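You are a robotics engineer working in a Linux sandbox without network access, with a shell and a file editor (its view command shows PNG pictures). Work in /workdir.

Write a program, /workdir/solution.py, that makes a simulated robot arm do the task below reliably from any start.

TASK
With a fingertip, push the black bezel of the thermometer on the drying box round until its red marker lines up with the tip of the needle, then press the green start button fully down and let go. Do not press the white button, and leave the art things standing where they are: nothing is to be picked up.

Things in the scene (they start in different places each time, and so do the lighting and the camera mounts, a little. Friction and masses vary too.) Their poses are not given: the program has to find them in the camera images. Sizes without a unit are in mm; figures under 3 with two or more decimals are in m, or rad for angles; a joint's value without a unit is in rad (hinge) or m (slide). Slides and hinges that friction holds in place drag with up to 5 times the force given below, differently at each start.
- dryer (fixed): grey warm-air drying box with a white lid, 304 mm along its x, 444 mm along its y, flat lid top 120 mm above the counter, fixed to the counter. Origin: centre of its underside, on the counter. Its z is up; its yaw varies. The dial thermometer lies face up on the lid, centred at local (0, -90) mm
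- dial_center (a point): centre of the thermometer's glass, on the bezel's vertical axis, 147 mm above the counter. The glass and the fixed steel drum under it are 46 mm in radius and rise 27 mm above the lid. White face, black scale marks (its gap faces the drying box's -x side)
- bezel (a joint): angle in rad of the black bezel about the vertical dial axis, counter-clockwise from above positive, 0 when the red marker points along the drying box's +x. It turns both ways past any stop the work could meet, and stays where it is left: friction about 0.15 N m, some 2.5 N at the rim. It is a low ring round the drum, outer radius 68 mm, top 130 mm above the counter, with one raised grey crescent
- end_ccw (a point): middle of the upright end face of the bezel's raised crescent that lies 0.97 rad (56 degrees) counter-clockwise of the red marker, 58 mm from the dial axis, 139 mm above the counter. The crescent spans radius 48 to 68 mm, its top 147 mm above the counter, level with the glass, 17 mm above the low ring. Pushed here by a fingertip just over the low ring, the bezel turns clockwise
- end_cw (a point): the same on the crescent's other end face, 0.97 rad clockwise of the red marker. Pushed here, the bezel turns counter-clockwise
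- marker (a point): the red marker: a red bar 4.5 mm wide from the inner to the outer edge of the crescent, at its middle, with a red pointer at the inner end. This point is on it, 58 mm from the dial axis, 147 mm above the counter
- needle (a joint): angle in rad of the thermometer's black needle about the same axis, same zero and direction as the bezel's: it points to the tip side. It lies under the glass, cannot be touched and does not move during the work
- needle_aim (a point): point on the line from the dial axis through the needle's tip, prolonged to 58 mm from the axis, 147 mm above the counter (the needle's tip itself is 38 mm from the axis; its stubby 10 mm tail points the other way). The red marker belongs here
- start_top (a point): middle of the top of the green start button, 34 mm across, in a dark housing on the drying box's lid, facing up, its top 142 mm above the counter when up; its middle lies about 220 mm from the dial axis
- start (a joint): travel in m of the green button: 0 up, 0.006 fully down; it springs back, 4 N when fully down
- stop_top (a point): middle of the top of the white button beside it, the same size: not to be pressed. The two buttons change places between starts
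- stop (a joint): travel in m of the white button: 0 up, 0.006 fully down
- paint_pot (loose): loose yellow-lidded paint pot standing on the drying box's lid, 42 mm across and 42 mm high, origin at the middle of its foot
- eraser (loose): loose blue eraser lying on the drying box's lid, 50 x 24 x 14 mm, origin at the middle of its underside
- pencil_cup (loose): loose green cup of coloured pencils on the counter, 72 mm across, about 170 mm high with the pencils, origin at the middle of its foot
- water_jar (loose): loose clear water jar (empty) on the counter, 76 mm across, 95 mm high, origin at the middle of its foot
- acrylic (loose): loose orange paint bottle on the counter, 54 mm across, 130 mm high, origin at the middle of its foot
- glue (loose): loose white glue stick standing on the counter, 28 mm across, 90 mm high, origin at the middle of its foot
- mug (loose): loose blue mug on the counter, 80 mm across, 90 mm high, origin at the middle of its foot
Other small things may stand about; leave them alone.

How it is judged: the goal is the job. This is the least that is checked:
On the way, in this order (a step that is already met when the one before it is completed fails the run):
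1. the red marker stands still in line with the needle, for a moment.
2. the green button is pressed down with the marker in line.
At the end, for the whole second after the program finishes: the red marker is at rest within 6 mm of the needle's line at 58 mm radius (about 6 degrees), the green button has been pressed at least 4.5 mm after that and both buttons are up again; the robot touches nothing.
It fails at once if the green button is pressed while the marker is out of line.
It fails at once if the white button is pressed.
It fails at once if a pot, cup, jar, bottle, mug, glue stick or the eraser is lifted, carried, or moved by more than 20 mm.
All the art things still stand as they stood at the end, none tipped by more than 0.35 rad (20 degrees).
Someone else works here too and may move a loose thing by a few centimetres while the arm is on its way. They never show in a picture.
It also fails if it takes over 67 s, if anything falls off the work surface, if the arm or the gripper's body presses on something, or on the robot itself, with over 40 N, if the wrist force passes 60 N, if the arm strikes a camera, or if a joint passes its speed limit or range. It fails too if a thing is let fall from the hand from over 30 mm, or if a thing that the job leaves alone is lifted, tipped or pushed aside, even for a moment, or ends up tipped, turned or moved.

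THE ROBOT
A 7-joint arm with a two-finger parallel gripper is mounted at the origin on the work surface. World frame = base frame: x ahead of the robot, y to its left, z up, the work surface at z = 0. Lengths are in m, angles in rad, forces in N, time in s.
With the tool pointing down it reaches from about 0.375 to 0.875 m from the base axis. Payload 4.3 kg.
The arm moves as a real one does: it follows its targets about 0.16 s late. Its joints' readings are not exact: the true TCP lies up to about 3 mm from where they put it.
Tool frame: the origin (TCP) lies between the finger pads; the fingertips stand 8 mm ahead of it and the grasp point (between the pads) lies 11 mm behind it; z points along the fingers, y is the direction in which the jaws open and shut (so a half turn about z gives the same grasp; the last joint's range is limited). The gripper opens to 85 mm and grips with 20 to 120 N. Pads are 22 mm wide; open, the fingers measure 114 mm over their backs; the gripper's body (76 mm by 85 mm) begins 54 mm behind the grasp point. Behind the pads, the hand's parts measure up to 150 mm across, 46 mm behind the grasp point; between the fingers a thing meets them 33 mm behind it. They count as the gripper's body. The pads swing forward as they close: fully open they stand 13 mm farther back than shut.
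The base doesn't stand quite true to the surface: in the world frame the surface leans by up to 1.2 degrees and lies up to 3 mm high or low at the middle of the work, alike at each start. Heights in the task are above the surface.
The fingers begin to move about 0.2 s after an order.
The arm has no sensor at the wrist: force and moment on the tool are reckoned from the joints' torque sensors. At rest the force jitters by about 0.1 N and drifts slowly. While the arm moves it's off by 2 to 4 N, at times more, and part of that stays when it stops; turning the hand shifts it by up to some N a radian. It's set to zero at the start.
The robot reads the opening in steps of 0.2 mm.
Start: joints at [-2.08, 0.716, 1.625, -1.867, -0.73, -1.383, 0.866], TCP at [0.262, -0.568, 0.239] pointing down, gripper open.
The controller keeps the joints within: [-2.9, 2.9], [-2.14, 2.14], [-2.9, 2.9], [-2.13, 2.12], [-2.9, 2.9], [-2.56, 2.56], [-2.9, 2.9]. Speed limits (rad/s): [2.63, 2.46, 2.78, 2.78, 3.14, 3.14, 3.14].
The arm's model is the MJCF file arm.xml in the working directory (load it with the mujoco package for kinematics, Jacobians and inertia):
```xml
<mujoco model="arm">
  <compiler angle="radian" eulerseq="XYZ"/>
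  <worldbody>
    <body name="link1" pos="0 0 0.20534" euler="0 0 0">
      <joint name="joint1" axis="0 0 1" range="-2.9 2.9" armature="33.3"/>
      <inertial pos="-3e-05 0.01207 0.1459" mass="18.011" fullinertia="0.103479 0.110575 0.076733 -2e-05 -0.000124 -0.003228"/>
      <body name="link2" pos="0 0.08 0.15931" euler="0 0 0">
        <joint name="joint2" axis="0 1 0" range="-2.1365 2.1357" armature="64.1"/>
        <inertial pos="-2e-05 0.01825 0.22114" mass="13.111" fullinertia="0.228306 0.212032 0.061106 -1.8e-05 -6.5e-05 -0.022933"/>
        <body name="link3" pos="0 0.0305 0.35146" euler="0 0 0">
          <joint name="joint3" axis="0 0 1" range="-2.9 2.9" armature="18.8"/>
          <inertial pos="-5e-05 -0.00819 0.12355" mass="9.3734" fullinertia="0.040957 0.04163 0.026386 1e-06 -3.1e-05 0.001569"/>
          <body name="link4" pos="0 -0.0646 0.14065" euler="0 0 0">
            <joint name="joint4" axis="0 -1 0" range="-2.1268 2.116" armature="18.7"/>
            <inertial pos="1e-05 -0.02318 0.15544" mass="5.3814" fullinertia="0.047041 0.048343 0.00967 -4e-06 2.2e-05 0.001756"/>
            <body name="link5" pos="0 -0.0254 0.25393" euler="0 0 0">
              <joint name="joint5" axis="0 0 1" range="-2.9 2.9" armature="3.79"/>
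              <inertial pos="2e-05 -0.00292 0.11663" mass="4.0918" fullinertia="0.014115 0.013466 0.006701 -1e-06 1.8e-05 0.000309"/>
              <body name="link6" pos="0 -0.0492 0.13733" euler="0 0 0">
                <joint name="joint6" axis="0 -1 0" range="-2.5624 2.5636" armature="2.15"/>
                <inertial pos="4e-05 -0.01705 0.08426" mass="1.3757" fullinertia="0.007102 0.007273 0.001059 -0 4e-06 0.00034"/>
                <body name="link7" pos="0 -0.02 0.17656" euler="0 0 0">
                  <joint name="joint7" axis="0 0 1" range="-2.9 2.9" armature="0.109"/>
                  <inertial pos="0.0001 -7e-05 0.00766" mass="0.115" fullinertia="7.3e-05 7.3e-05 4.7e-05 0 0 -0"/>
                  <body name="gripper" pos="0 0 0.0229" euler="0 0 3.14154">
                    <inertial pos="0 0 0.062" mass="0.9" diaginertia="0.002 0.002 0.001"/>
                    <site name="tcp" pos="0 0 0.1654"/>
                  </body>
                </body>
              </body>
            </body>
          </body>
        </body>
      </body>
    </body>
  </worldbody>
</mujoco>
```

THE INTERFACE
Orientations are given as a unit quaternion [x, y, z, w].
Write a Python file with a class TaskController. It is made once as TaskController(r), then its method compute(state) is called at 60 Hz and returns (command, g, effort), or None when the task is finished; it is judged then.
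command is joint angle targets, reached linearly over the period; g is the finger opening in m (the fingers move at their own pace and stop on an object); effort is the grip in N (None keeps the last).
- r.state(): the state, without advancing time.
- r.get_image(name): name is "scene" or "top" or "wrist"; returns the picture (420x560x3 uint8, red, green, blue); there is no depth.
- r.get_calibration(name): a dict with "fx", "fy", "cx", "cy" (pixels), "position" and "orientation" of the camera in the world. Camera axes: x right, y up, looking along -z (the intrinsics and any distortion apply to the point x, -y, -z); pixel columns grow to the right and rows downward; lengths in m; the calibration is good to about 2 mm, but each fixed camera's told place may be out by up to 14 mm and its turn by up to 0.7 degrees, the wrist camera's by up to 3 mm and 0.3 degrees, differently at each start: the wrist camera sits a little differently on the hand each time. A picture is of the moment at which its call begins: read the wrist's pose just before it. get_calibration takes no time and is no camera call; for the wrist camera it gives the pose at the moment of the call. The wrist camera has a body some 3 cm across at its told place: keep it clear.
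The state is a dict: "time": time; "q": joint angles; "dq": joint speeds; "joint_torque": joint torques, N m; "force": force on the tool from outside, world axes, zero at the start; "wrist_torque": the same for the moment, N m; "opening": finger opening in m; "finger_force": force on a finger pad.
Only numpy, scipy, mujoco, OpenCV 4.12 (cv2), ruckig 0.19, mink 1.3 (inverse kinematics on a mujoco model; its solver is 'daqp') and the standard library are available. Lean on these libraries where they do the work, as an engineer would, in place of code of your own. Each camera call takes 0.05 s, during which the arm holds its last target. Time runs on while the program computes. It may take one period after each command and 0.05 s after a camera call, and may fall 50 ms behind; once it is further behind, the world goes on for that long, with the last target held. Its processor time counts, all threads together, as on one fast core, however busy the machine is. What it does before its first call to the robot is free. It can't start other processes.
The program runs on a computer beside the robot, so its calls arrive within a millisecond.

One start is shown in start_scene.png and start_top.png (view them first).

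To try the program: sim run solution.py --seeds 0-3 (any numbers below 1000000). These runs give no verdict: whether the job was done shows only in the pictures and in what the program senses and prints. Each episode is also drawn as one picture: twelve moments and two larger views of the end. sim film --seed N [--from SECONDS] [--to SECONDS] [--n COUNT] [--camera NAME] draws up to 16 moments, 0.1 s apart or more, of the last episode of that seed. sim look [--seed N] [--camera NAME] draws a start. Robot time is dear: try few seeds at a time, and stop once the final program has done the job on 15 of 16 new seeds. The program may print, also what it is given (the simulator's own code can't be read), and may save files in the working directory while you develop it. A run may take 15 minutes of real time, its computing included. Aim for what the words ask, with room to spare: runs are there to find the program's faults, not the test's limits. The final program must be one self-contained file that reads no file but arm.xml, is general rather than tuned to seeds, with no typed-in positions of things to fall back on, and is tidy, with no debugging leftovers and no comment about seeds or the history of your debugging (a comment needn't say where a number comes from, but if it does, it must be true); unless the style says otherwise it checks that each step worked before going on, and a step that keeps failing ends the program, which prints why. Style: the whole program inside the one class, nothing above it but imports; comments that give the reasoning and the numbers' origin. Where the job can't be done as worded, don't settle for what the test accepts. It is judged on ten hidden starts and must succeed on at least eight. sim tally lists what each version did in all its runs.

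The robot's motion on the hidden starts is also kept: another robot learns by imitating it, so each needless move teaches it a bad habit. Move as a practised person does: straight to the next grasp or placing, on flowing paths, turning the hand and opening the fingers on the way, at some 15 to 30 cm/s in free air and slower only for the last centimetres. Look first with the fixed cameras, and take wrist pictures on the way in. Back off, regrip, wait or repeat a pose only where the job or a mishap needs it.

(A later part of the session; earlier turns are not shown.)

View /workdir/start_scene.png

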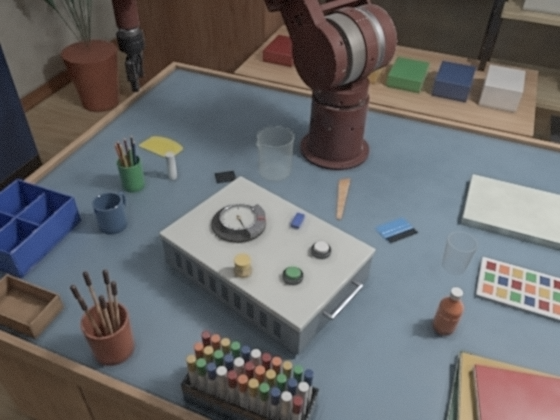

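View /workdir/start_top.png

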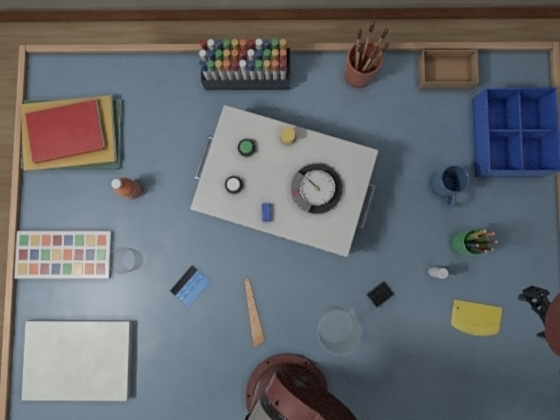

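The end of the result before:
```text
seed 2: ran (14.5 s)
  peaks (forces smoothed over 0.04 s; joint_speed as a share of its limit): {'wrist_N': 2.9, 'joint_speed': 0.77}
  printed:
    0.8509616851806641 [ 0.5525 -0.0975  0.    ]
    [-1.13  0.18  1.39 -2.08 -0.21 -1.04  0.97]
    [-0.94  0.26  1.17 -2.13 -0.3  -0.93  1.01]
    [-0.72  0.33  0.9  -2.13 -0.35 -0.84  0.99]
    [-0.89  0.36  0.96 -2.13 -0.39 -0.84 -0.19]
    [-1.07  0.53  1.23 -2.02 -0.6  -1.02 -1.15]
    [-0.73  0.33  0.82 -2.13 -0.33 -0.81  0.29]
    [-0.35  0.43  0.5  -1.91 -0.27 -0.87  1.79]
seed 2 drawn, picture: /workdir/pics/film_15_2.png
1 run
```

```bash
cd /workdir; python -c "
import cv2,numpy as np,pickle,glob
log,pics=pickle.load(open(sorted(glob.glob('data/p1*'))[-1],'rb'))
ims=[p[2][...,::-1] for p in pics];print(len(ims))
sel=[ims[i] for i in [1,2,3,6,8,10,11,14,18]]
cv2.imwrite('/tmp/a.png',np.vstack([np.hstack(sel[i*3:i*3+3]) for i in range(3)]))
cv2.imwrite('/tmp/b.png',cv2.resize(ims[10],None,fx=2.5,fy=2.5,interpolation=cv2.INTER_CUBIC))
"
```

View /tmp/a.png

View /tmp/b.png

View /workdir/pics/film_15_2.png

```text
19
```

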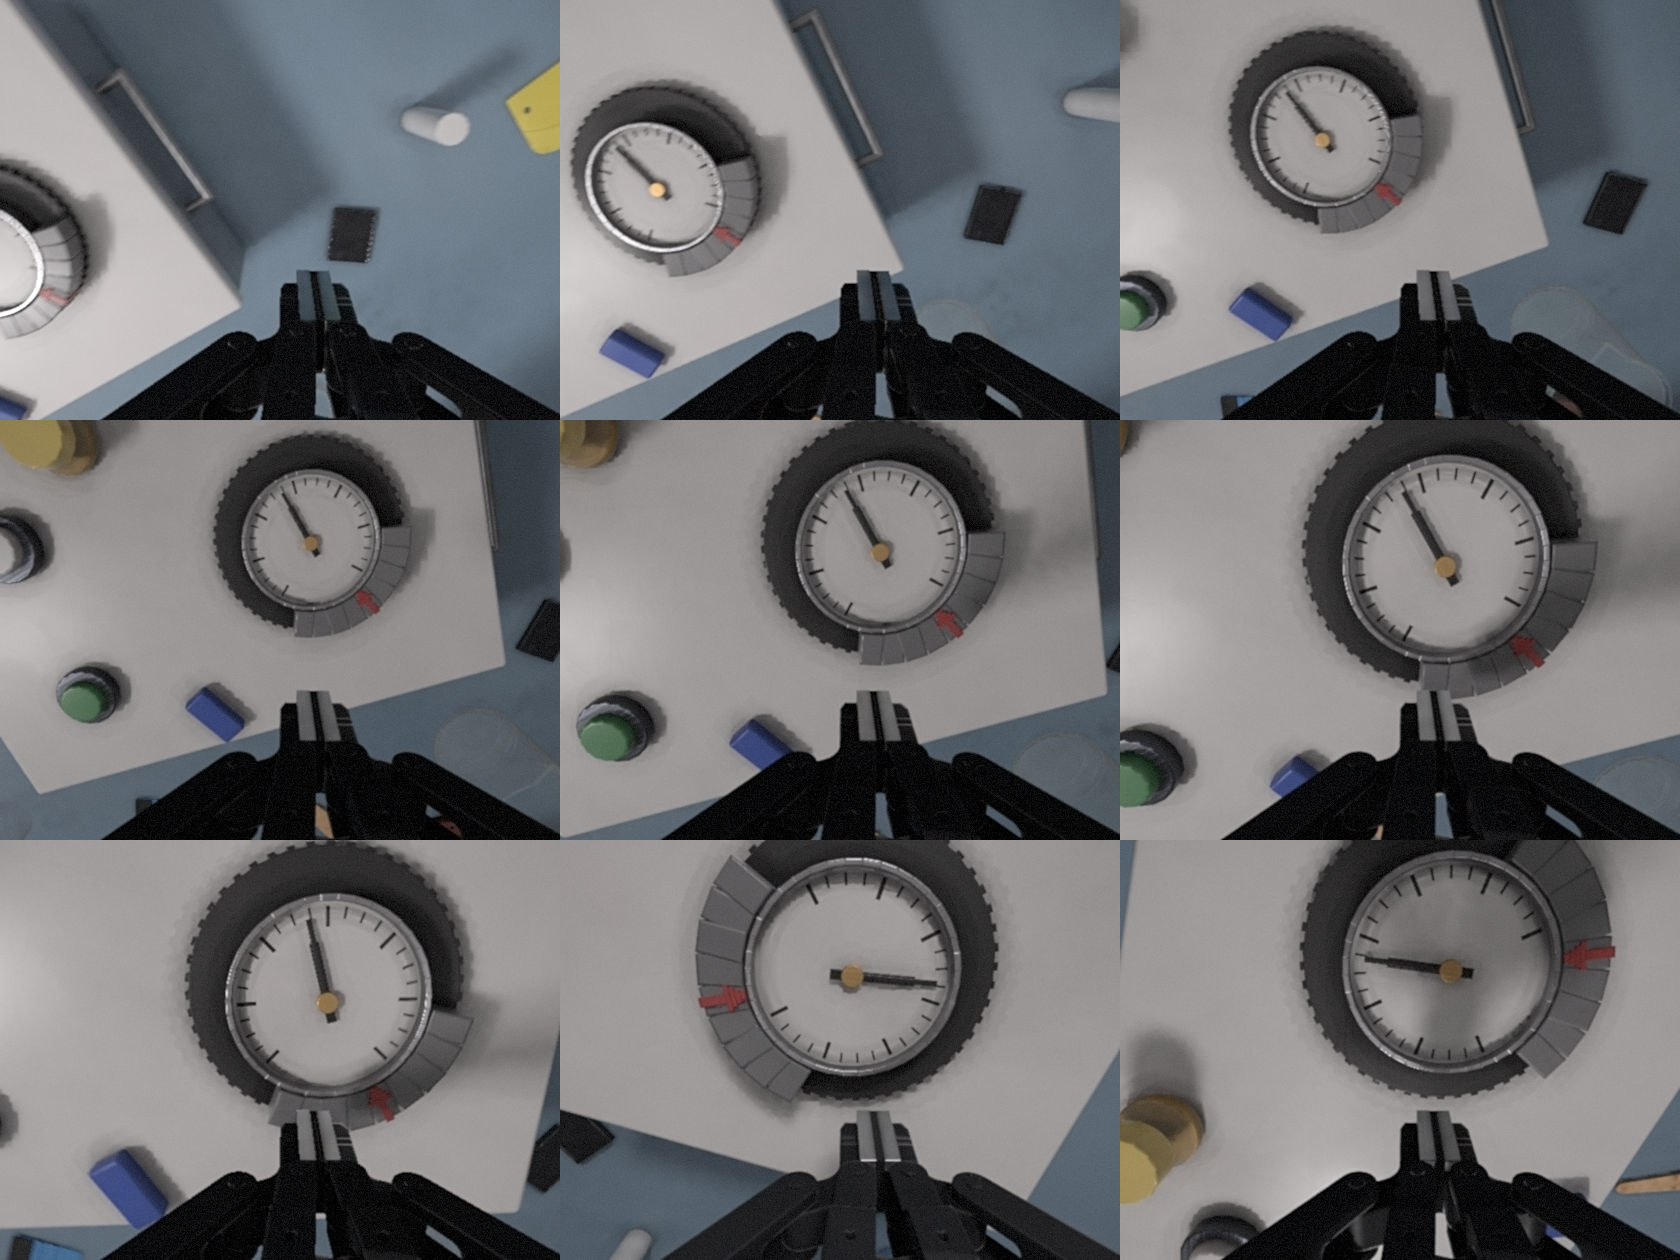

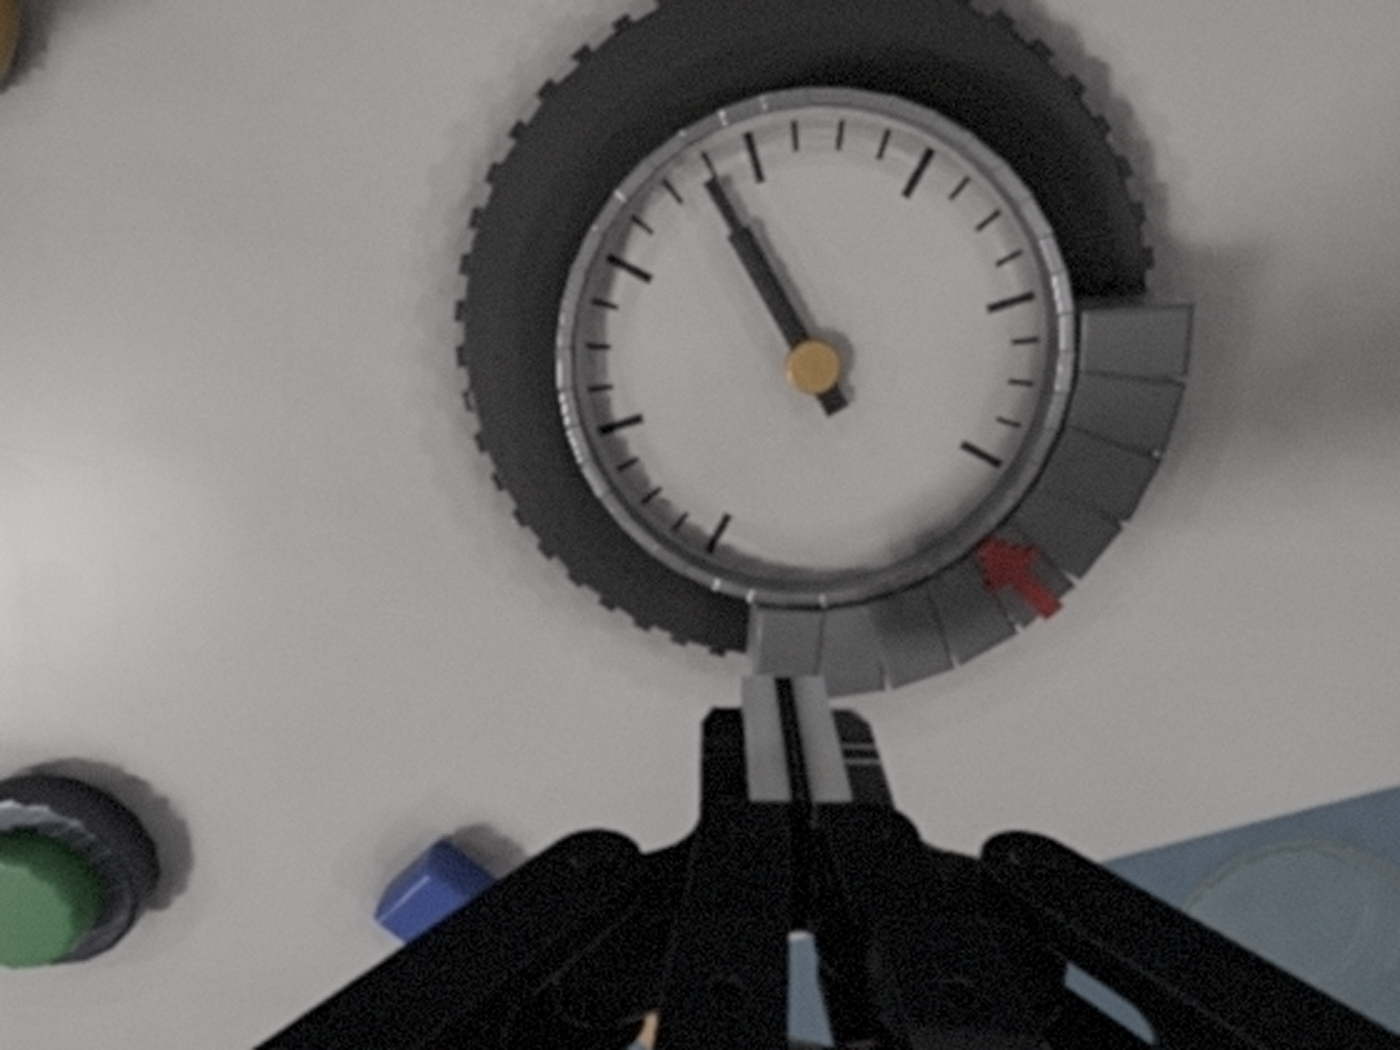

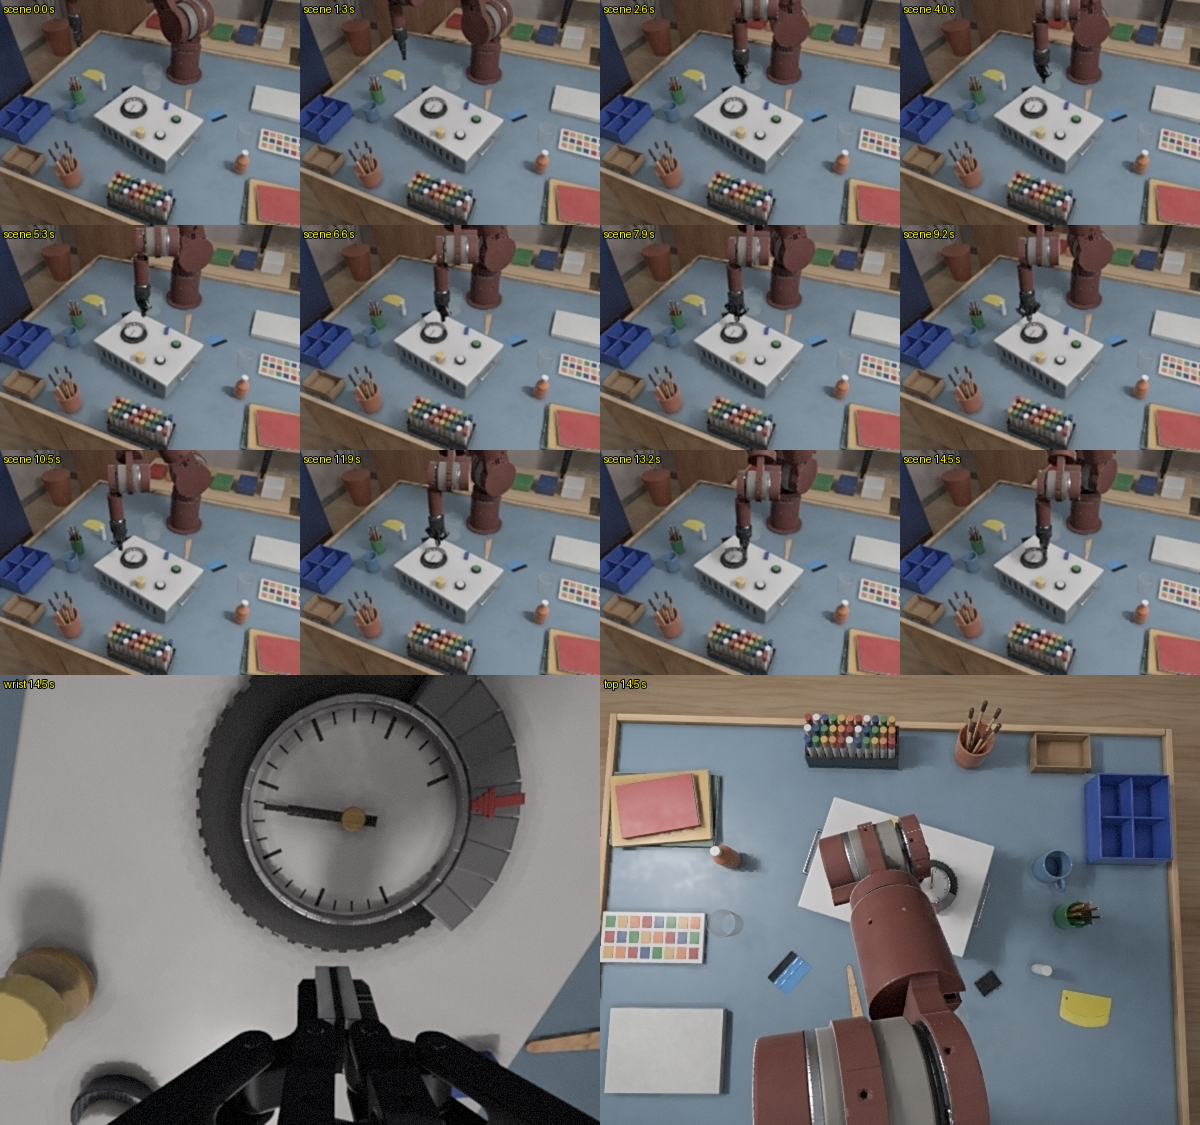

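```bash
cd /workdir; cat > dev/k2.py <<'E'
import mujoco,numpy as np,pickle,glob
from scipy.spatial.transform import Rotation as R
from scipy.optimize import least_squares
np.set_printoptions(precision=2,suppress=True,linewidth=150)
m=mujoco.MjModel.from_xml_path('arm.xml');d=mujoco.MjData(m)
def fk(q):
    d.qpos[:]=q;mujoco.mj_kinematics(m,d);return d.site_xpos[0].copy(),d.site_xmat[0].reshape(3,3).copy()
for x,z in [(.40,.145),(.44,.145),(.44,.2),(.5,.145),(.62,.145)]:
    print(x,z)
    q=np.array([-1.13,.18,1.6,-2.08,-.21,-1.04,.3])
    for q3 in [2.0,1.6,1.3,1.0,.7,.4,0,-.4,-.8,-1.2]:
        def f(v):
            p,Rm=fk(np.r_[v[:2],q3,v[2:]]);return np.r_[p-[x,-.08,z],R.from_matrix(Rm@np.diag([1,-1,-1])).as_rotvec()]
        s=least_squares(f,np.r_[q[:2],q[3:]]);q=np.r_[s.x[:2],q3,s.x[2:]];print('  ',q,round(s.cost,6),d.xpos[4])
log,pics=pickle.load(open(sorted(glob.glob('data/p1*'))[-1],'rb'))
for st,c in log[:200:6]+log[200:520:12]:
    print(round(st['time'],3),(fk(c)[0]*1000),(fk(st['q'])[0]*1000),st['force'],st['opening'])
E
python dev/k2.py
```

```text
0.4 0.145
   [-1.48  0.48  2.   -2.58 -0.59 -0.87  0.97] 0.0 [ 0.16 -0.27  0.77]
   [-1.29  0.25  1.6  -2.53 -0.42 -0.66  0.65] 0.0 [ 0.16 -0.15  0.83]
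   [-1.09  0.22  1.3  -2.49 -0.36 -0.63  0.5 ] 0.0 [ 0.16 -0.11  0.83]
   [-0.88  0.22  1.   -2.43 -0.32 -0.62  0.38] 0.0 [ 0.16 -0.07  0.83]
   [-0.65  0.24  0.7  -2.36 -0.27 -0.62  0.26] 0.0 [ 0.16 -0.05  0.83]
   [-0.41  0.28  0.4  -2.27 -0.18 -0.62  0.13] 0.0 [ 0.17 -0.02  0.83]
   [-0.08  0.36  0.   -2.15 -0.   -0.63 -0.08] 0.0 [0.18 0.03 0.83]
   [ 0.23  0.5  -0.4  -2.01  0.3  -0.68 -0.37] 0.0 [0.2  0.1  0.81]
   [ 0.45  0.73 -0.8  -1.89  0.71 -0.83 -0.73] 0.0 [0.24 0.19 0.76]
   [ 0.53  1.06 -1.2  -1.82  1.12 -1.13 -1.09] 0.0 [0.3  0.28 0.66]
0.44 0.145
   [-2.11 -0.81  2.   -2.2   1.04 -0.86 -0.79] 0.0 [0.28 0.2  0.75]
   [-2.19 -1.33  1.6  -2.15  1.38 -1.41 -1.18] 0.0 [0.36 0.31 0.55]
   [-2.33 -1.67  1.3  -2.12  1.52 -1.86 -1.3 ] 0.0 [0.41 0.29 0.38]
   [-2.51 -1.91  1.   -2.08  1.63 -2.22 -1.33] 0.0 [0.43 0.22 0.25]
   [-2.71 -2.04  0.7  -2.03  1.76 -2.52 -1.27] 0.0 [0.44 0.14 0.18]
   [-2.9  -2.1   0.4  -1.98  1.99 -2.77 -1.1 ] 0.0 [0.44 0.06 0.14]
   [-3.12 -2.09  0.   -2.06  3.14 -3.11  0.02] 0.0 [ 0.43 -0.04  0.12]
   [-3.63 -1.95 -0.4  -2.13  5.07 -2.75  1.62] 0.0 [ 0.37 -0.26  0.16]
   [-3.88 -1.67 -0.8  -2.07  5.04 -2.29  1.41] 0.0 [ 0.31 -0.38  0.27]
   [-4.01 -1.24 -1.2  -2.03  5.18 -1.73  1.26] 0.0 [ 0.24 -0.43  0.47]
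0.44 0.2
   [-1.52  0.39  2.   -2.4  -0.44 -0.96  0.77] 0.0 [ 0.15 -0.23  0.8 ]
   [-1.32  0.18  1.6  -2.35 -0.25 -0.82  0.45] 0.0 [ 0.15 -0.12  0.84]
   [-1.11  0.16  1.3  -2.31 -0.22 -0.8   0.34] 0.0 [ 0.15 -0.08  0.84]
   [-0.88  0.17  1.   -2.25 -0.2  -0.8   0.25] 0.0 [ 0.15 -0.06  0.84]
   [-0.64  0.2   0.7  -2.19 -0.18 -0.81  0.17] 0.0 [ 0.15 -0.03  0.84]
   [-0.4   0.24  0.4  -2.11 -0.13 -0.81  0.08] 0.0 [ 0.15 -0.01  0.84]
   [-0.07  0.33  0.   -1.99 -0.   -0.82 -0.07] 0.0 [0.16 0.03 0.83]
   [ 0.23  0.46 -0.4  -1.87  0.23 -0.86 -0.28] 0.0 [0.18 0.09 0.82]
   [ 0.45  0.68 -0.8  -1.76  0.58 -0.96 -0.59] 0.0 [0.22 0.18 0.78]
   [ 0.53  0.99 -1.2  -1.68  0.99 -1.2  -0.92] 0.0 [0.28 0.27 0.69]
0.5 0.145
   [-1.29  1.03  2.   -2.33 -0.9  -1.47  1.13] 0.0 [ 0.26 -0.4   0.57]
   [-1.2   0.59  1.6  -2.3  -0.73 -1.    0.86] 0.0 [ 0.22 -0.26  0.74]
   [-1.03  0.46  1.3  -2.26 -0.6  -0.85  0.67] 0.0 [ 0.22 -0.19  0.78]
   [-0.82  0.4   1.   -2.19 -0.49 -0.78  0.5 ] 0.0 [ 0.22 -0.13  0.8 ]
   [-0.6   0.4   0.7  -2.11 -0.37 -0.75  0.34] 0.0 [ 0.22 -0.08  0.8 ]
   [-0.37  0.42  0.4  -2.02 -0.24 -0.74  0.18] 0.0 [ 0.23 -0.03  0.8 ]
   [-0.06  0.5   0.   -1.89 -0.   -0.75 -0.06] 0.0 [0.24 0.03 0.8 ]
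   [ 0.21  0.65 -0.4  -1.75  0.33 -0.81 -0.35] 0.0 [0.26 0.11 0.77]
   [ 0.4   0.87 -0.8  -1.63  0.73 -0.96 -0.66] 0.0 [0.29 0.19 0.72]
   [ 0.47  1.16 -1.2  -1.56  1.13 -1.24 -0.94] 0.0 [0.34 0.27 0.62]
0.62 0.145
   [-1.08  1.33  2.   -1.99 -1.16 -1.84  1.03] 0.0 [ 0.35 -0.37  0.43]
   [-1.04  0.91  1.6  -1.98 -0.94 -1.35  0.87] 0.0 [ 0.31 -0.31  0.62]
   [-0.92  0.72  1.3  -1.93 -0.78 -1.13  0.7 ] 0.0 [ 0.3  -0.24  0.69]
   [-0.74  0.62  1.   -1.86 -0.62 -1.    0.53] 0.0 [ 0.3  -0.17  0.73]
   [-0.53  0.59  0.7  -1.78 -0.46 -0.94  0.36] 0.0 [ 0.3  -0.1   0.75]
   [-0.32  0.61  0.4  -1.68 -0.28 -0.91  0.19] 0.0 [ 0.3  -0.05  0.75]
   [-0.05  0.68  0.   -1.53 -0.   -0.92 -0.05] 0.0 [0.31 0.03 0.75]
   [ 0.17  0.83 -0.4  -1.39  0.35 -0.99 -0.31] 0.0 [0.33 0.11 0.72]
   [ 0.31  1.03 -0.8  -1.28  0.74 -1.13 -0.55] 0.0 [0.36 0.18 0.66]
   [ 0.36  1.26 -1.2  -1.22  1.14 -1.35 -0.75] 0.0 [0.39 0.24 0.57]
0.0 [ 261.46 -567.45  238.91] [ 261.46 -567.46  238.91] [0. 0. 0.] 0.085383
0.15 [ 261.71 -566.92  238.94] [ 261.45 -567.45  238.91] [-0.02 -0.01  0.  ] 0.085383
0.25 [ 262.99 -564.22  239.11] [ 261.46 -567.46  238.91] [-0.   -0.07 -0.  ] 0.085383
0.35 [ 265.92 -558.02  239.49] [ 261.56 -567.18  238.92] [-0.22 -0.48 -0.1 ] 0.07314
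0.45 [ 270.94 -547.41  240.14] [ 263.96 -563.7   238.95] [-0.29 -0.78  0.19] 0.05898899999999999
0.55 [ 278.27 -531.9   241.1 ] [ 268.96 -554.3   239.19] [-0.33 -1.19  0.64] 0.043884
0.65 [ 287.99 -511.35  242.36] [ 274.83 -541.09  240.18] [ 0.6  -0.28 -0.23] 0.028142999999999998
0.75 [ 300.   -485.94  243.92] [ 282.61 -523.97  241.63] [ 0.45 -1.55 -0.53] 0.012242999999999999
0.85 [ 314.11 -456.1   245.76] [ 292.67 -502.2   243.19] [-0.78 -1.29  0.02] 0.000159
0.95 [ 330.   -422.5   247.82] [ 304.07 -476.25  244.85] [-0.52 -1.18  0.19] 0.0
1.05 [ 347.27 -385.98  250.07] [ 317.15 -446.31  246.68] [ 0.05 -2.    0.89] 0.0
1.15 [ 365.47 -347.5   252.44] [ 337.62 -407.67  246.25] [-0.27 -2.13  1.32] 0.0
1.25 [ 384.09 -308.11  254.86] [ 357.16 -367.72  245.62] [ 1.74  0.89 -0.4 ] 0.0
1.4 [ 402.63 -268.9   257.27] [ 369.59 -330.02  259.09] [-0.4  -0.94  0.4 ] 0.0
1.5 [ 420.57 -230.96  259.6 ] [ 388.61 -298.65  262.47] [ 0.07 -2.1  -0.15] 0.0
1.65 [ 437.43 -195.31  261.8 ] [ 416.61 -241.52  260.88] [ 0.12  0.12 -0.25] 0.0
1.75 [ 452.77 -162.88  263.79] [ 429.27 -214.75  261.7 ] [-0.9  -1.59 -1.21] 0.0
1.9 [ 466.21 -134.45  265.54] [ 450.12 -171.61  263.51] [0.64 0.45 0.17] 0.0
2.0 [ 477.48 -110.62  267.01] [ 458.63 -146.69  264.12] [ 0.51  0.66 -0.  ] 0.0
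2.1 [486.4  -91.75 268.17] [ 465.24 -126.    264.25] [-0.55 -0.93 -0.77] 0.0
2.25 [492.95 -77.91 269.02] [479.19 -97.77 265.93] [-1.28  0.79  0.45] 0.0
2.35 [497.23 -68.84 269.57] [486.27 -85.91 267.33] [-0.69  0.14  0.62] 0.0
2.5 [499.56 -63.93 269.88] [495.33 -72.08 268.91] [ 0.2  -0.13 -0.98] 0.0
2.6 [500.41 -62.13 269.99] [498.14 -66.13 269.12] [ 0.08  0.16 -0.77] 0.0
2.7 [500.5  -61.93 270.  ] [499.07 -63.65 269.32] [ 0.08 -0.48 -0.24] 0.0
2.8 [500.5  -61.93 270.  ] [499.73 -62.9  269.71] [ 0.41 -0.28 -0.21] 0.0
2.9 [500.5  -61.93 270.  ] [500.08 -62.75 269.97] [ 0.23 -0.3  -0.42] 0.0
3.0 [500.5  -61.93 270.  ] [500.21 -62.75 270.09] [ 0.34 -0.37 -0.46] 0.0
3.1 [500.5  -61.93 270.  ] [500.3  -62.56 270.11] [ 0.31 -0.44 -0.56] 0.0
3.2 [500.5  -61.93 270.  ] [500.37 -62.26 270.01] [ 0.39 -0.47 -0.38] 0.0
3.35 [500.5  -61.93 270.  ] [500.45 -62.02 269.95] [ 0.6  -0.61 -0.24] 0.0
3.45 [500.5  -61.93 270.  ] [500.47 -61.96 269.96] [ 0.52 -0.58 -0.31] 0.0
3.55 [500.5  -61.93 270.  ] [500.48 -61.94 269.97] [ 0.64 -0.65 -0.22] 0.0
3.65 [500.5  -61.93 270.  ] [500.49 -61.93 269.97] [ 0.63 -0.63 -0.29] 0.0
3.683 [500.5  -61.93 270.  ] [500.49 -61.92 269.97] [ 0.6  -0.68 -0.17] 0.0
3.883 [500.5  -61.93 270.  ] [500.5  -61.93 269.98] [ 0.61 -0.6  -0.16] 0.0
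4.083 [500.5  -61.93 270.  ] [500.5  -61.92 269.98] [ 0.65 -0.65 -0.19] 0.0
4.333 [500.5  -61.93 268.67] [500.51 -61.93 269.98] [ 0.71 -0.64 -0.2 ] 0.0
4.533 [500.5  -61.93 258.24] [501.63 -62.01 269.21] [ 0.35 -0.27  0.86] 0.0
4.783 [500.5  -61.93 240.34] [501.95 -60.71 251.94] [1.77 0.14 0.05] 0.0
4.983 [500.5  -61.93 225.18] [500.06 -60.68 236.19] [1.25 0.13 0.41] 0.0
5.183 [500.5  -61.93 220.06] [499.11 -63.32 222.84] [ 0.89 -0.33  0.12] 0.0
5.383 [500.5  -61.93 220.  ] [500.   -60.35 219.34] [-0.02 -0.23  0.64] 0.0
5.583 [500.5  -61.93 220.  ] [500.41 -60.25 219.36] [-0.3  -0.1   0.91] 0.0
5.833 [500.5  -61.93 218.94] [500.51 -60.45 219.44] [-0.23 -0.13  1.03] 0.0
6.033 [500.5  -61.93 210.59] [500.6  -64.26 218.47] [-0.16  0.63  1.11] 0.0
6.283 [500.5  -61.93 196.27] [500.53 -65.22 206.58] [ 0.92 -0.25  0.31] 0.0
6.483 [500.5  -61.93 184.14] [500.42 -64.04 194.98] [-0.01 -0.23  0.18] 0.0
6.683 [500.5  -61.93 180.05] [499.83 -64.42 184.03] [-0.17 -0.32 -0.14] 0.0
6.883 [500.5  -61.93 180.  ] [500.26 -61.91 180.33] [ 0.69 -0.15  0.1 ] 0.0
7.083 [500.5  -61.93 180.  ] [500.54 -61.88 180.33] [ 0.37 -0.27  0.16] 0.0
7.333 [500.42 -63.68 179.87] [500.44 -62.25 180.28] [ 0.29 -0.1  -0.02] 0.0
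7.533 [499.73 -77.4  178.82] [500.29 -63.66 179.74] [0.29 0.45 0.02] 0.0
7.783 [ 498.55 -100.94  177.03] [498.83 -85.56 177.91] [-0.73  1.22 -0.77] 0.0
7.983 [ 497.55 -120.89  175.52] [ 498.74 -103.77  176.39] [-0.01  0.53  0.55] 0.0
8.183 [ 497.22 -127.63  175.01] [ 499.28 -121.    174.94] [-0.72  0.96  0.25] 0.0
8.383 [ 497.21 -127.7   175.  ] [ 498.53 -126.83  174.36] [-0.59  1.35 -0.15] 0.0
8.583 [ 497.21 -127.7   175.  ] [ 497.67 -126.48  174.57] [-0.22  1.08 -0.52] 0.0
8.833 [ 498.73 -128.58  175.  ] [ 497.16 -127.38  174.69] [-0.    0.72 -0.35] 0.0
9.033 [ 510.65 -135.41  175.  ] [ 497.6  -129.77  174.65] [-1.08  1.26 -0.87] 0.0
9.283 [ 531.1  -147.14  175.  ] [ 515.79 -139.68  174.79] [-0.73  0.14 -0.48] 0.0
```

```bash
cd /workdir; cat > dev/plot.py <<'E'
import numpy as np,cv2
def plot(panels,fn,W=1500,H=190):
    out=[]
    cols=[(200,0,0),(0,140,0),(0,0,220),(0,150,200),(150,0,150),(120,120,0),(0,0,0)]
    for name,t,Y in panels:
        Y=np.asarray(Y,float).reshape(len(t),-1);im=np.full((H,W,3),255,np.uint8);lo,hi=np.nanmin(Y),np.nanmax(Y)+1e-9
        fx=lambda v:60+(v-t[0])/(t[-1]-t[0])*(W-70);fy=lambda v:H-12-(v-lo)/(hi-lo)*(H-30)
        for s in np.arange(np.ceil(t[0]*2)/2,t[-1],.5):
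            cv2.line(im,(int(fx(s)),0),(int(fx(s)),H),(225,)*3);cv2.putText(im,f'{s:g}',(int(fx(s)),H-2),0,.35,(0,0,0))
        for v in np.linspace(lo,hi,5): cv2.putText(im,f'{v:.3g}',(2,int(fy(v))+4),0,.4,(0,0,0));cv2.line(im,(60,int(fy(v))),(W,int(fy(v))),(238,)*3)
        if lo<0<hi: cv2.line(im,(60,int(fy(0))),(W,int(fy(0))),(150,)*3)
        for k in range(Y.shape[1]): cv2.polylines(im,[np.int32(np.c_[fx(np.array(t)),fy(Y[:,k])]*16)],False,cols[k],1,cv2.LINE_AA,4)
        cv2.putText(im,name,(70,13),0,.5,(0,0,0));out.append(im)
    cv2.imwrite(fn,np.vstack(out))
E
cat > dev/lag.py <<'E'
import numpy as np,pickle,glob
from plot import plot
log,pics=pickle.load(open(sorted(glob.glob('data/p1*'))[-1],'rb'))
t=np.array([s['time'] for s,c in log]);q=np.array([s['q'] for s,c in log]);c=np.array([c for s,c in log]);dq=np.array([s['dq'] for s,c in log])
P=[]
for j in range(7):
    best=min((np.std(q[:,j]-np.interp(t-L,t,c[:,j])),L) for L in np.arange(.1,.25,.005));print(j,best)
    e=q[:,j]-np.interp(t-best[1],t,c[:,j])
    P.append((f'j{j+1} err mrad, dq*10',t,np.c_[e*1000,dq[:,j]*10]))
plot(P,'/tmp/a.png')
E
python dev/lag.py
```

View /tmp/a.png

```text
0 (np.float64(0.003922742769358228), np.float64(0.18000000000000008))
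1 (np.float64(0.0044701749460670315), np.float64(0.17500000000000007))
2 (np.float64(0.004603527589380909), np.float64(0.17500000000000007))
3 (np.float64(0.0036513912592536888), np.float64(0.18500000000000008))
4 (np.float64(0.003995941512832775), np.float64(0.17000000000000007))
5 (np.float64(0.004787156938166035), np.float64(0.17000000000000007))
6 (np.float64(0.014685020606108592), np.float64(0.17000000000000007))
```

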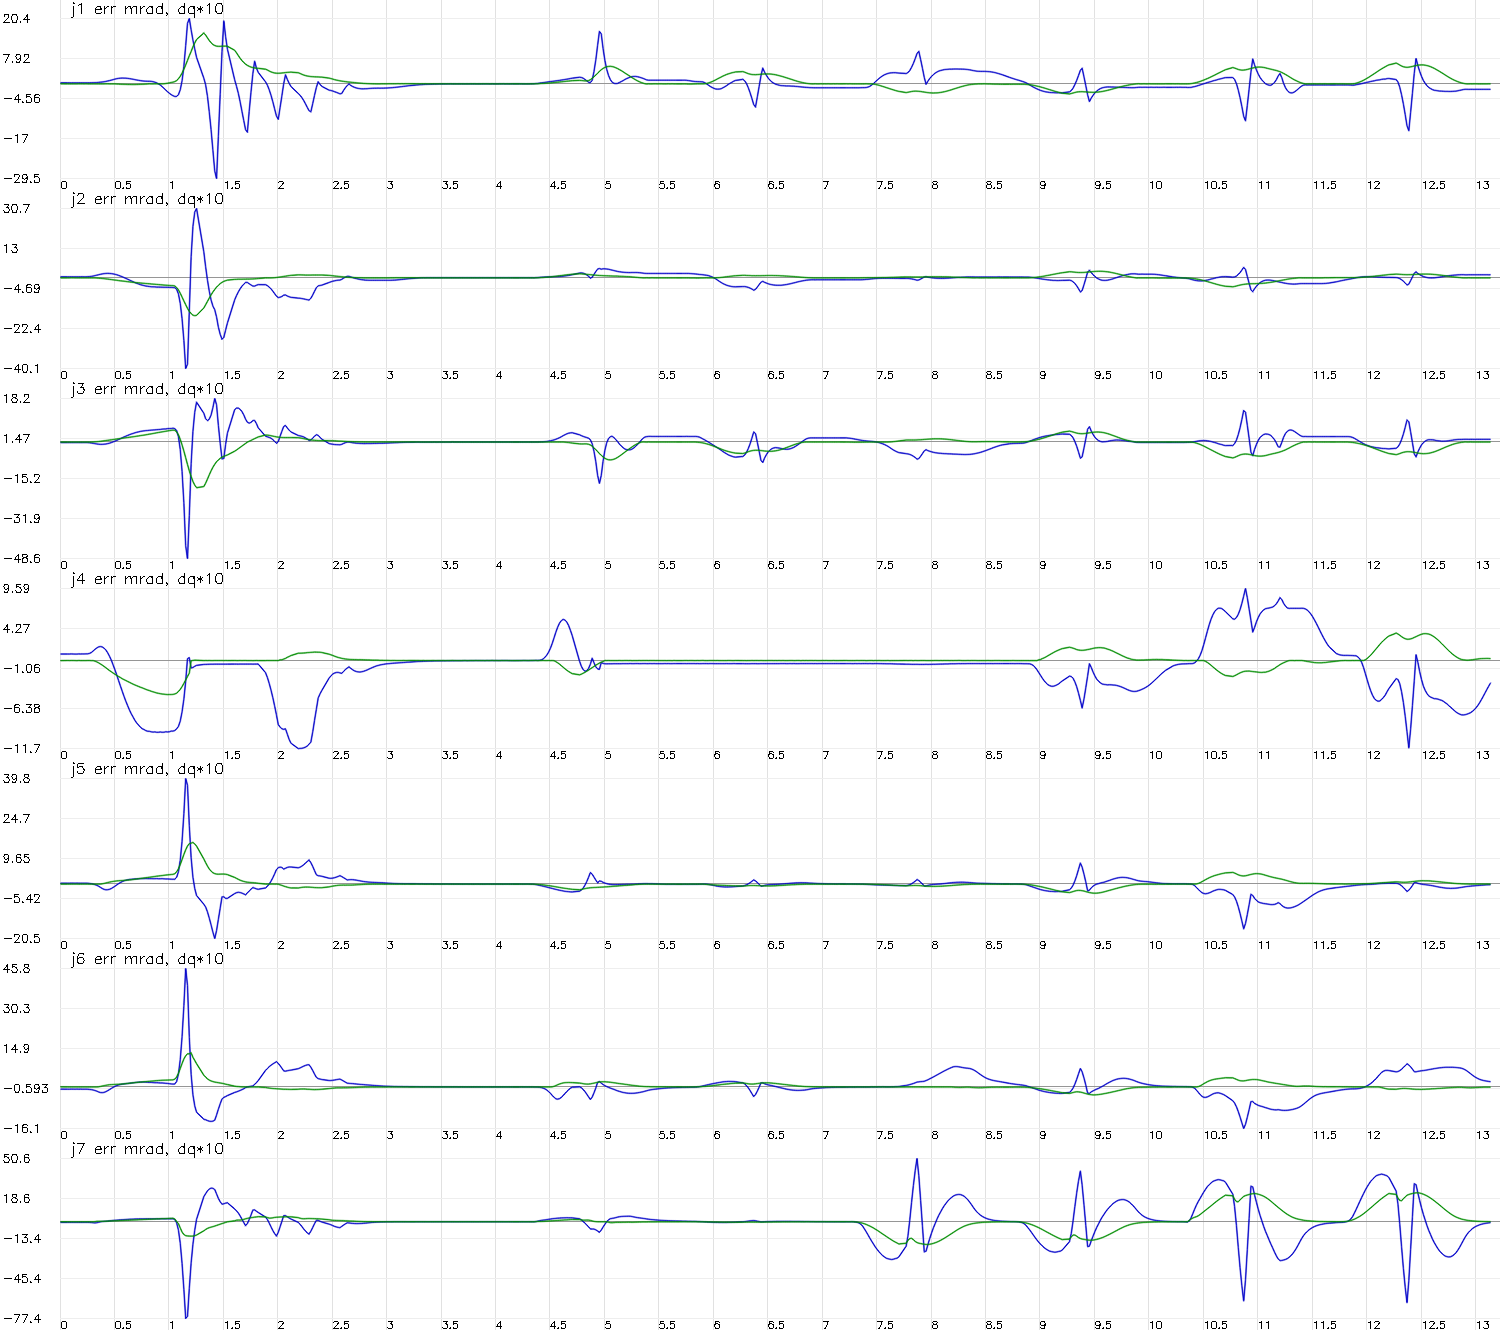

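```bash
cd /workdir; cat > dev/v.py <<'E'
import numpy as np,pickle,glob,cv2
from scipy.spatial.transform import Rotation as R
np.set_printoptions(precision=2,suppress=True,linewidth=150)
def proj(c,P):
    v=(P-c['position'])@R.from_quat(c['orientation']).as_matrix()
    return np.stack([c['cx']+c['fx']*v[...,0]/-v[...,2],c['cy']+c['fy']*v[...,1]/v[...,2]],-1).astype(np.float32)
log,pics=pickle.load(open(sorted(glob.glob('data/p1*'))[-1],'rb'))
outs=[];A=np.zeros((3,3));b=np.zeros(3);rays=[]
for st,c,im in pics[1:]:
    f=im.astype(np.float32);y=np.minimum(f[...,0],f[...,1])-f[...,2]
    k=.0005;a=np.arange(-.035,.035,k);X,Y=np.meshgrid(.5525+a,-.0975+a)
    g=cv2.remap(y,proj(c,np.stack([X,Y,0*X+.147],-1)),None,cv2.INTER_LINEAR);g=cv2.GaussianBlur(g,(0,0),2)
    w=g>(g.max()+np.median(g))/2;C=np.array([X[w].mean(),Y[w].mean(),.147]);print(C*1000,g.max(),np.sqrt(w.sum()/np.pi)*.5)
    d=C-c['position'];d/=np.linalg.norm(d);M=np.eye(3)-np.outer(d,d);A+=M;b+=M@c['position']
    an,r=np.meshgrid(np.arange(0,2*np.pi,.0085),np.arange(.030,.075,.00025))
    o=cv2.remap(im,proj(c,C+np.stack([r*np.cos(an),r*np.sin(an),0*r],-1)),None,cv2.INTER_LINEAR)[...,::-1].copy();o[64,::6]=(0,255,0);outs.append(o)
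print(np.linalg.solve(A,b)*1000)
cv2.imwrite('/tmp/a.png',np.vstack([np.hstack(outs[i*2:i*2+2]) for i in range(9)]))
E
python dev/v.py
```

View /tmp/a.png

```text
[ 523.   -121.66  147.  ] 0.64870924 6.984338913430957
[ 542.65 -103.68  147.  ] 56.416332 4.812176661332247
[ 542.99 -101.02  147.  ] 43.00231 4.678012898136944
[543.34 -99.7  147.  ] 35.234177 4.557380834809874
[543.2  -99.33 147.  ] 34.21799 4.566103102760415
[543.29 -99.25 147.  ] 33.938072 4.592170506381065
[543.34 -99.11 147.  ] 34.15533 4.600826820390231
[543.25 -99.15 147.  ] 34.73993 4.583497844237541
[543.26 -99.33 147.  ] 35.271782 4.574808740984068
[543.33 -99.2  147.  ] 36.539795 4.566103102760415
[543.76 -99.35 147.  ] 37.226566 4.609466878367608
[543.59 -99.53 147.  ] 36.022404 4.652426491681278
[543.78 -99.08 147.  ] 34.86015 4.61809077155419
[543.64 -99.04 147.  ] 35.22783 4.583497844237541
[544.29 -98.48 147.  ] 35.215714 4.574808740984068
[543.47 -99.59 147.  ] 36.016354 4.635290424278275
[543.97 -99.98 147.  ] 37.395275 4.61809077155419
[543.52 -99.18 147.  ] 27.12871 4.583497844237541
[540.74 -99.68 130.73]
```

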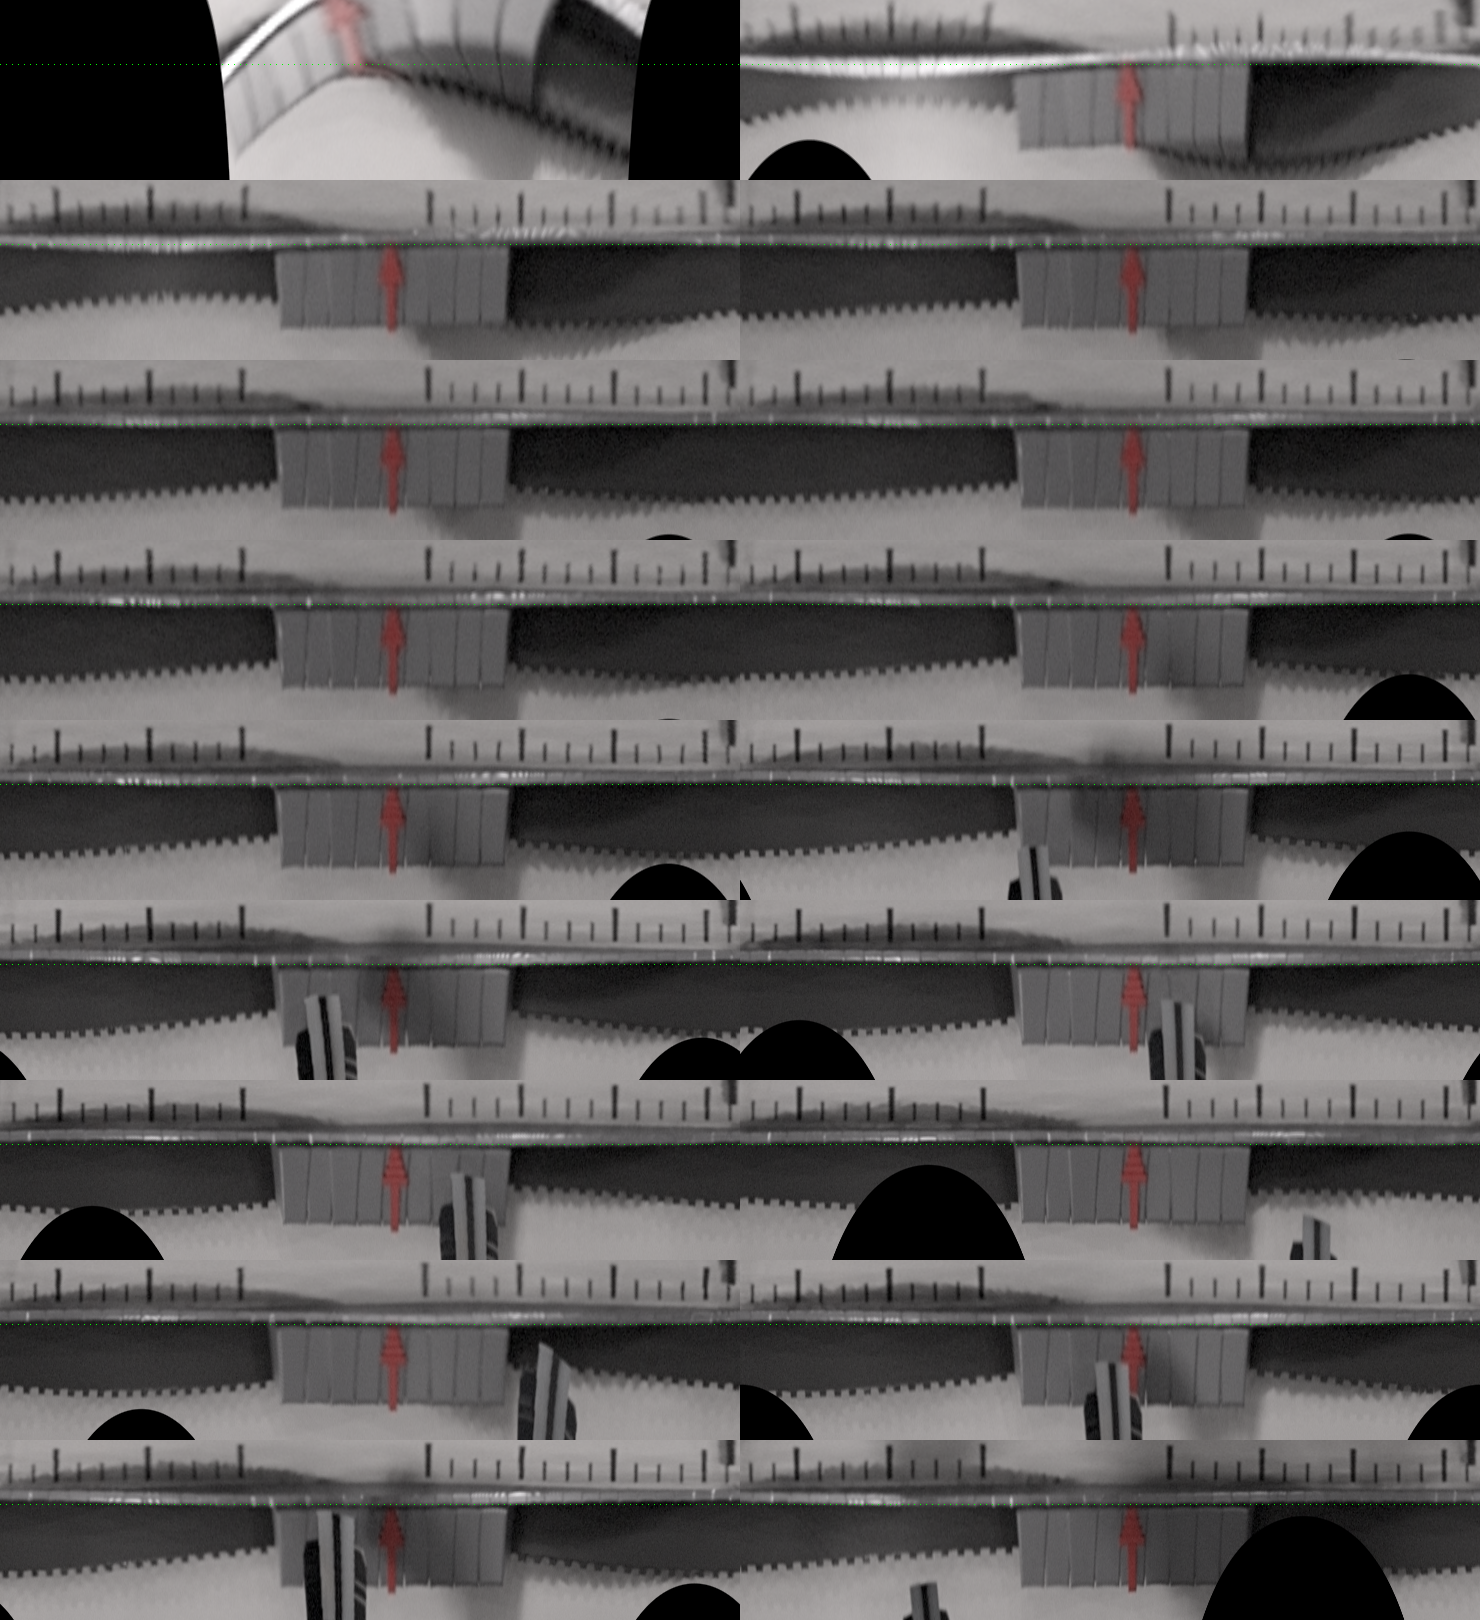

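```bash
cd /workdir; cat > dev/v2.py <<'E'
import numpy as np,pickle,glob,cv2
from scipy.spatial.transform import Rotation as R
from scipy.optimize import least_squares
from scipy.ndimage import gaussian_filter1d as gf
np.set_printoptions(precision=2,suppress=True,linewidth=150)
def proj(c,P):
    v=(P-c['position'])@R.from_quat(c['orientation']).as_matrix()
    return np.stack([c['cx']+c['fx']*v[...,0]/-v[...,2],c['cy']+c['fy']*v[...,1]/v[...,2]],-1).astype(np.float32)
log,pics=pickle.load(open(sorted(glob.glob('data/p1*'))[-1],'rb'))
# straightness of a lid edge
im=pics[8][2].astype(np.float32);b=cv2.GaussianBlur(im[...,0],(0,0),1.2)
pts=[]
for u in list(range(15,70,5))+list(range(375,530,6)):
    v0=int(416-(u-5)*(416-275)/540);s=-np.gradient(b[v0-9:min(v0+9,420),u]);i=s.argmax();w=np.clip(s-s[i]*.5,0,None);pts.append((u,v0-9+(w*np.arange(len(s))).sum()/w.sum()))
pts=np.array(pts);print((pts[:,1]-np.polyval(np.polyfit(*pts.T,1),pts[:,0])))
pts=[]
for v in range(10,265,8):
    u0=int(526+v*(546-526)/272);s=-np.gradient(b[v,u0-7:u0+7]);i=s.argmax();w=np.clip(s-s[i]*.5,0,None);pts.append((v,u0-7+(w*np.arange(len(s))).sum()/w.sum()))
pts=np.array(pts);print((pts[:,1]-np.polyval(np.polyfit(*pts.T,1),pts[:,0])))
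for st,c,im in pics[2:]:
    g=im.astype(np.float32).mean(2);C=np.array([.5433,-.0995,.147])
    for span in (.005,.002):
        an=np.arange(120)*2*np.pi/120;r=np.arange(.046-span,.046+span,.0002)
        U=np.c_[np.cos(an),np.sin(an),0*an]
        P=C+U[:,None]*r[None,:,None]
        s=cv2.remap(g,proj(c,P),None,cv2.INTER_LINEAR);e=-gf(np.log(s+5),2,axis=1,order=1,mode='nearest');i=e.argmax(1);E=P[np.arange(120),i]
        ok=np.abs((an-3.35+np.pi)%(2*np.pi)-np.pi)>1.05
        o=c['position'];d=(E-o)[ok]
        def f(x):
            Q=o+d*((x[2]-o[2])/d[:,2:]);return np.hypot(*(Q-x)[:,:2].T)-.046
        S=least_squares(f,C,loss='cauchy',f_scale=.0003);C=S.x
    print(C*1000,np.median(abs(S.fun))*1000,(abs(S.fun)<.0005).mean().round(2),o*1000,st['dq'][:4])
E
python dev/v2.py
```

```text
[ 0.01 -0.01  0.05  0.05  0.05 -0.08 -0.05 -0.04  0.04 -0.03  0.03  0.02 -0.02  0.01 -0.    0.   -0.03 -0.03 -0.01 -0.03  0.03 -0.04 -0.07  0.03
  0.01 -0.08 -0.01  0.05 -0.03  0.02 -0.01 -0.02  0.03  0.    0.05  0.08  0.02]
[-0.57 -0.46 -0.52 -0.53 -0.55 -0.3  -0.37 -0.12  0.08  0.33  0.64  1.03  1.19  1.16  1.19  0.91 -0.02 -0.16 -0.31 -0.24 -0.11 -0.18 -0.25 -0.29
 -0.43 -0.39 -0.43 -0.41 -0.31  0.7   0.05 -0.35]
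[ 541.42 -105.97  154.14] 0.35093946812191773 0.8 [ 508.62 -244.9   395.98] [ 0.49 -0.03  0.21 -0.  ]
[ 542.67 -101.47  151.69] 0.20815312397992614 0.92 [ 541.37 -165.53  397.21] [0.37 0.11 0.19 0.07]
[543.19 -99.7  150.32] 0.14708636327541436 1.0 [ 566.   -120.6   400.91] [0.21 0.13 0.06 0.11]
[543.18 -99.33 150.19] 0.11957649939643017 0.99 [ 577.47 -100.23  402.98] [0. 0. 0. 0.]
[543.2  -99.32 150.1 ] 0.177392770629399 1.0 [577.63 -99.88 402.93] [ 0. -0. -0. -0.]
[543.11 -99.14 148.98] 0.17818409713307726 0.99 [580.71 -97.96 393.94] [ 0.1   0.16 -0.04 -0.17]
[542.79 -99.13 147.89] 0.05269024253731075 1.0 [577.85 -98.17 352.15] [-0. -0.  0. -0.]
[542.72 -99.26 147.55] 0.14163665411660864 1.0 [ 577.13 -103.22  345.5 ] [ 0.37  0.09 -0.47  0.  ]
[542.57 -99.23 146.73] 0.037219156640289075 1.0 [577.64 -99.76 313.33] [-0. -0. -0.  0.]
[542.83 -99.57 146.65] 0.02077331913302033 1.0 [583.97 -91.11 311.54] [-0.24  0.03  0.04 -0.  ]
[ 543.03 -100.17  146.6 ] 0.019242774802995244 1.0 [566.26 -74.97 307.68] [-0.01 -0.    0.01 -0.  ]
[ 543.32 -100.01  146.39] 0.02967195565559133 1.0 [559.96 -66.41 307.14] [-0.29  0.23  0.41  0.16]
[543.86 -99.71 145.87] 0.031003177119411085 0.99 [538.97 -76.2  307.25] [ 0.   -0.01  0.    0.01]
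[543.83 -99.37 146.3 ] 0.15565650071043546 1.0 [562.67 -64.52 310.14] [ 0.44 -0.37 -0.61 -0.2 ]
[542.78 -99.94 146.85] 0.029258242540096402 1.0 [575.63 -84.75 309.84] [-0.    0.01 -0.   -0.02]
[543.03 -99.85 146.6 ] 0.030933538421935858 1.0 [ 583.31 -105.16  305.58] [ 0.59  0.14 -0.48  0.33]
[543.1  -98.76 146.58] 0.059488913765892715 1.0 [ 565.54 -118.91  306.38] [0.   0.   0.   0.02]
```

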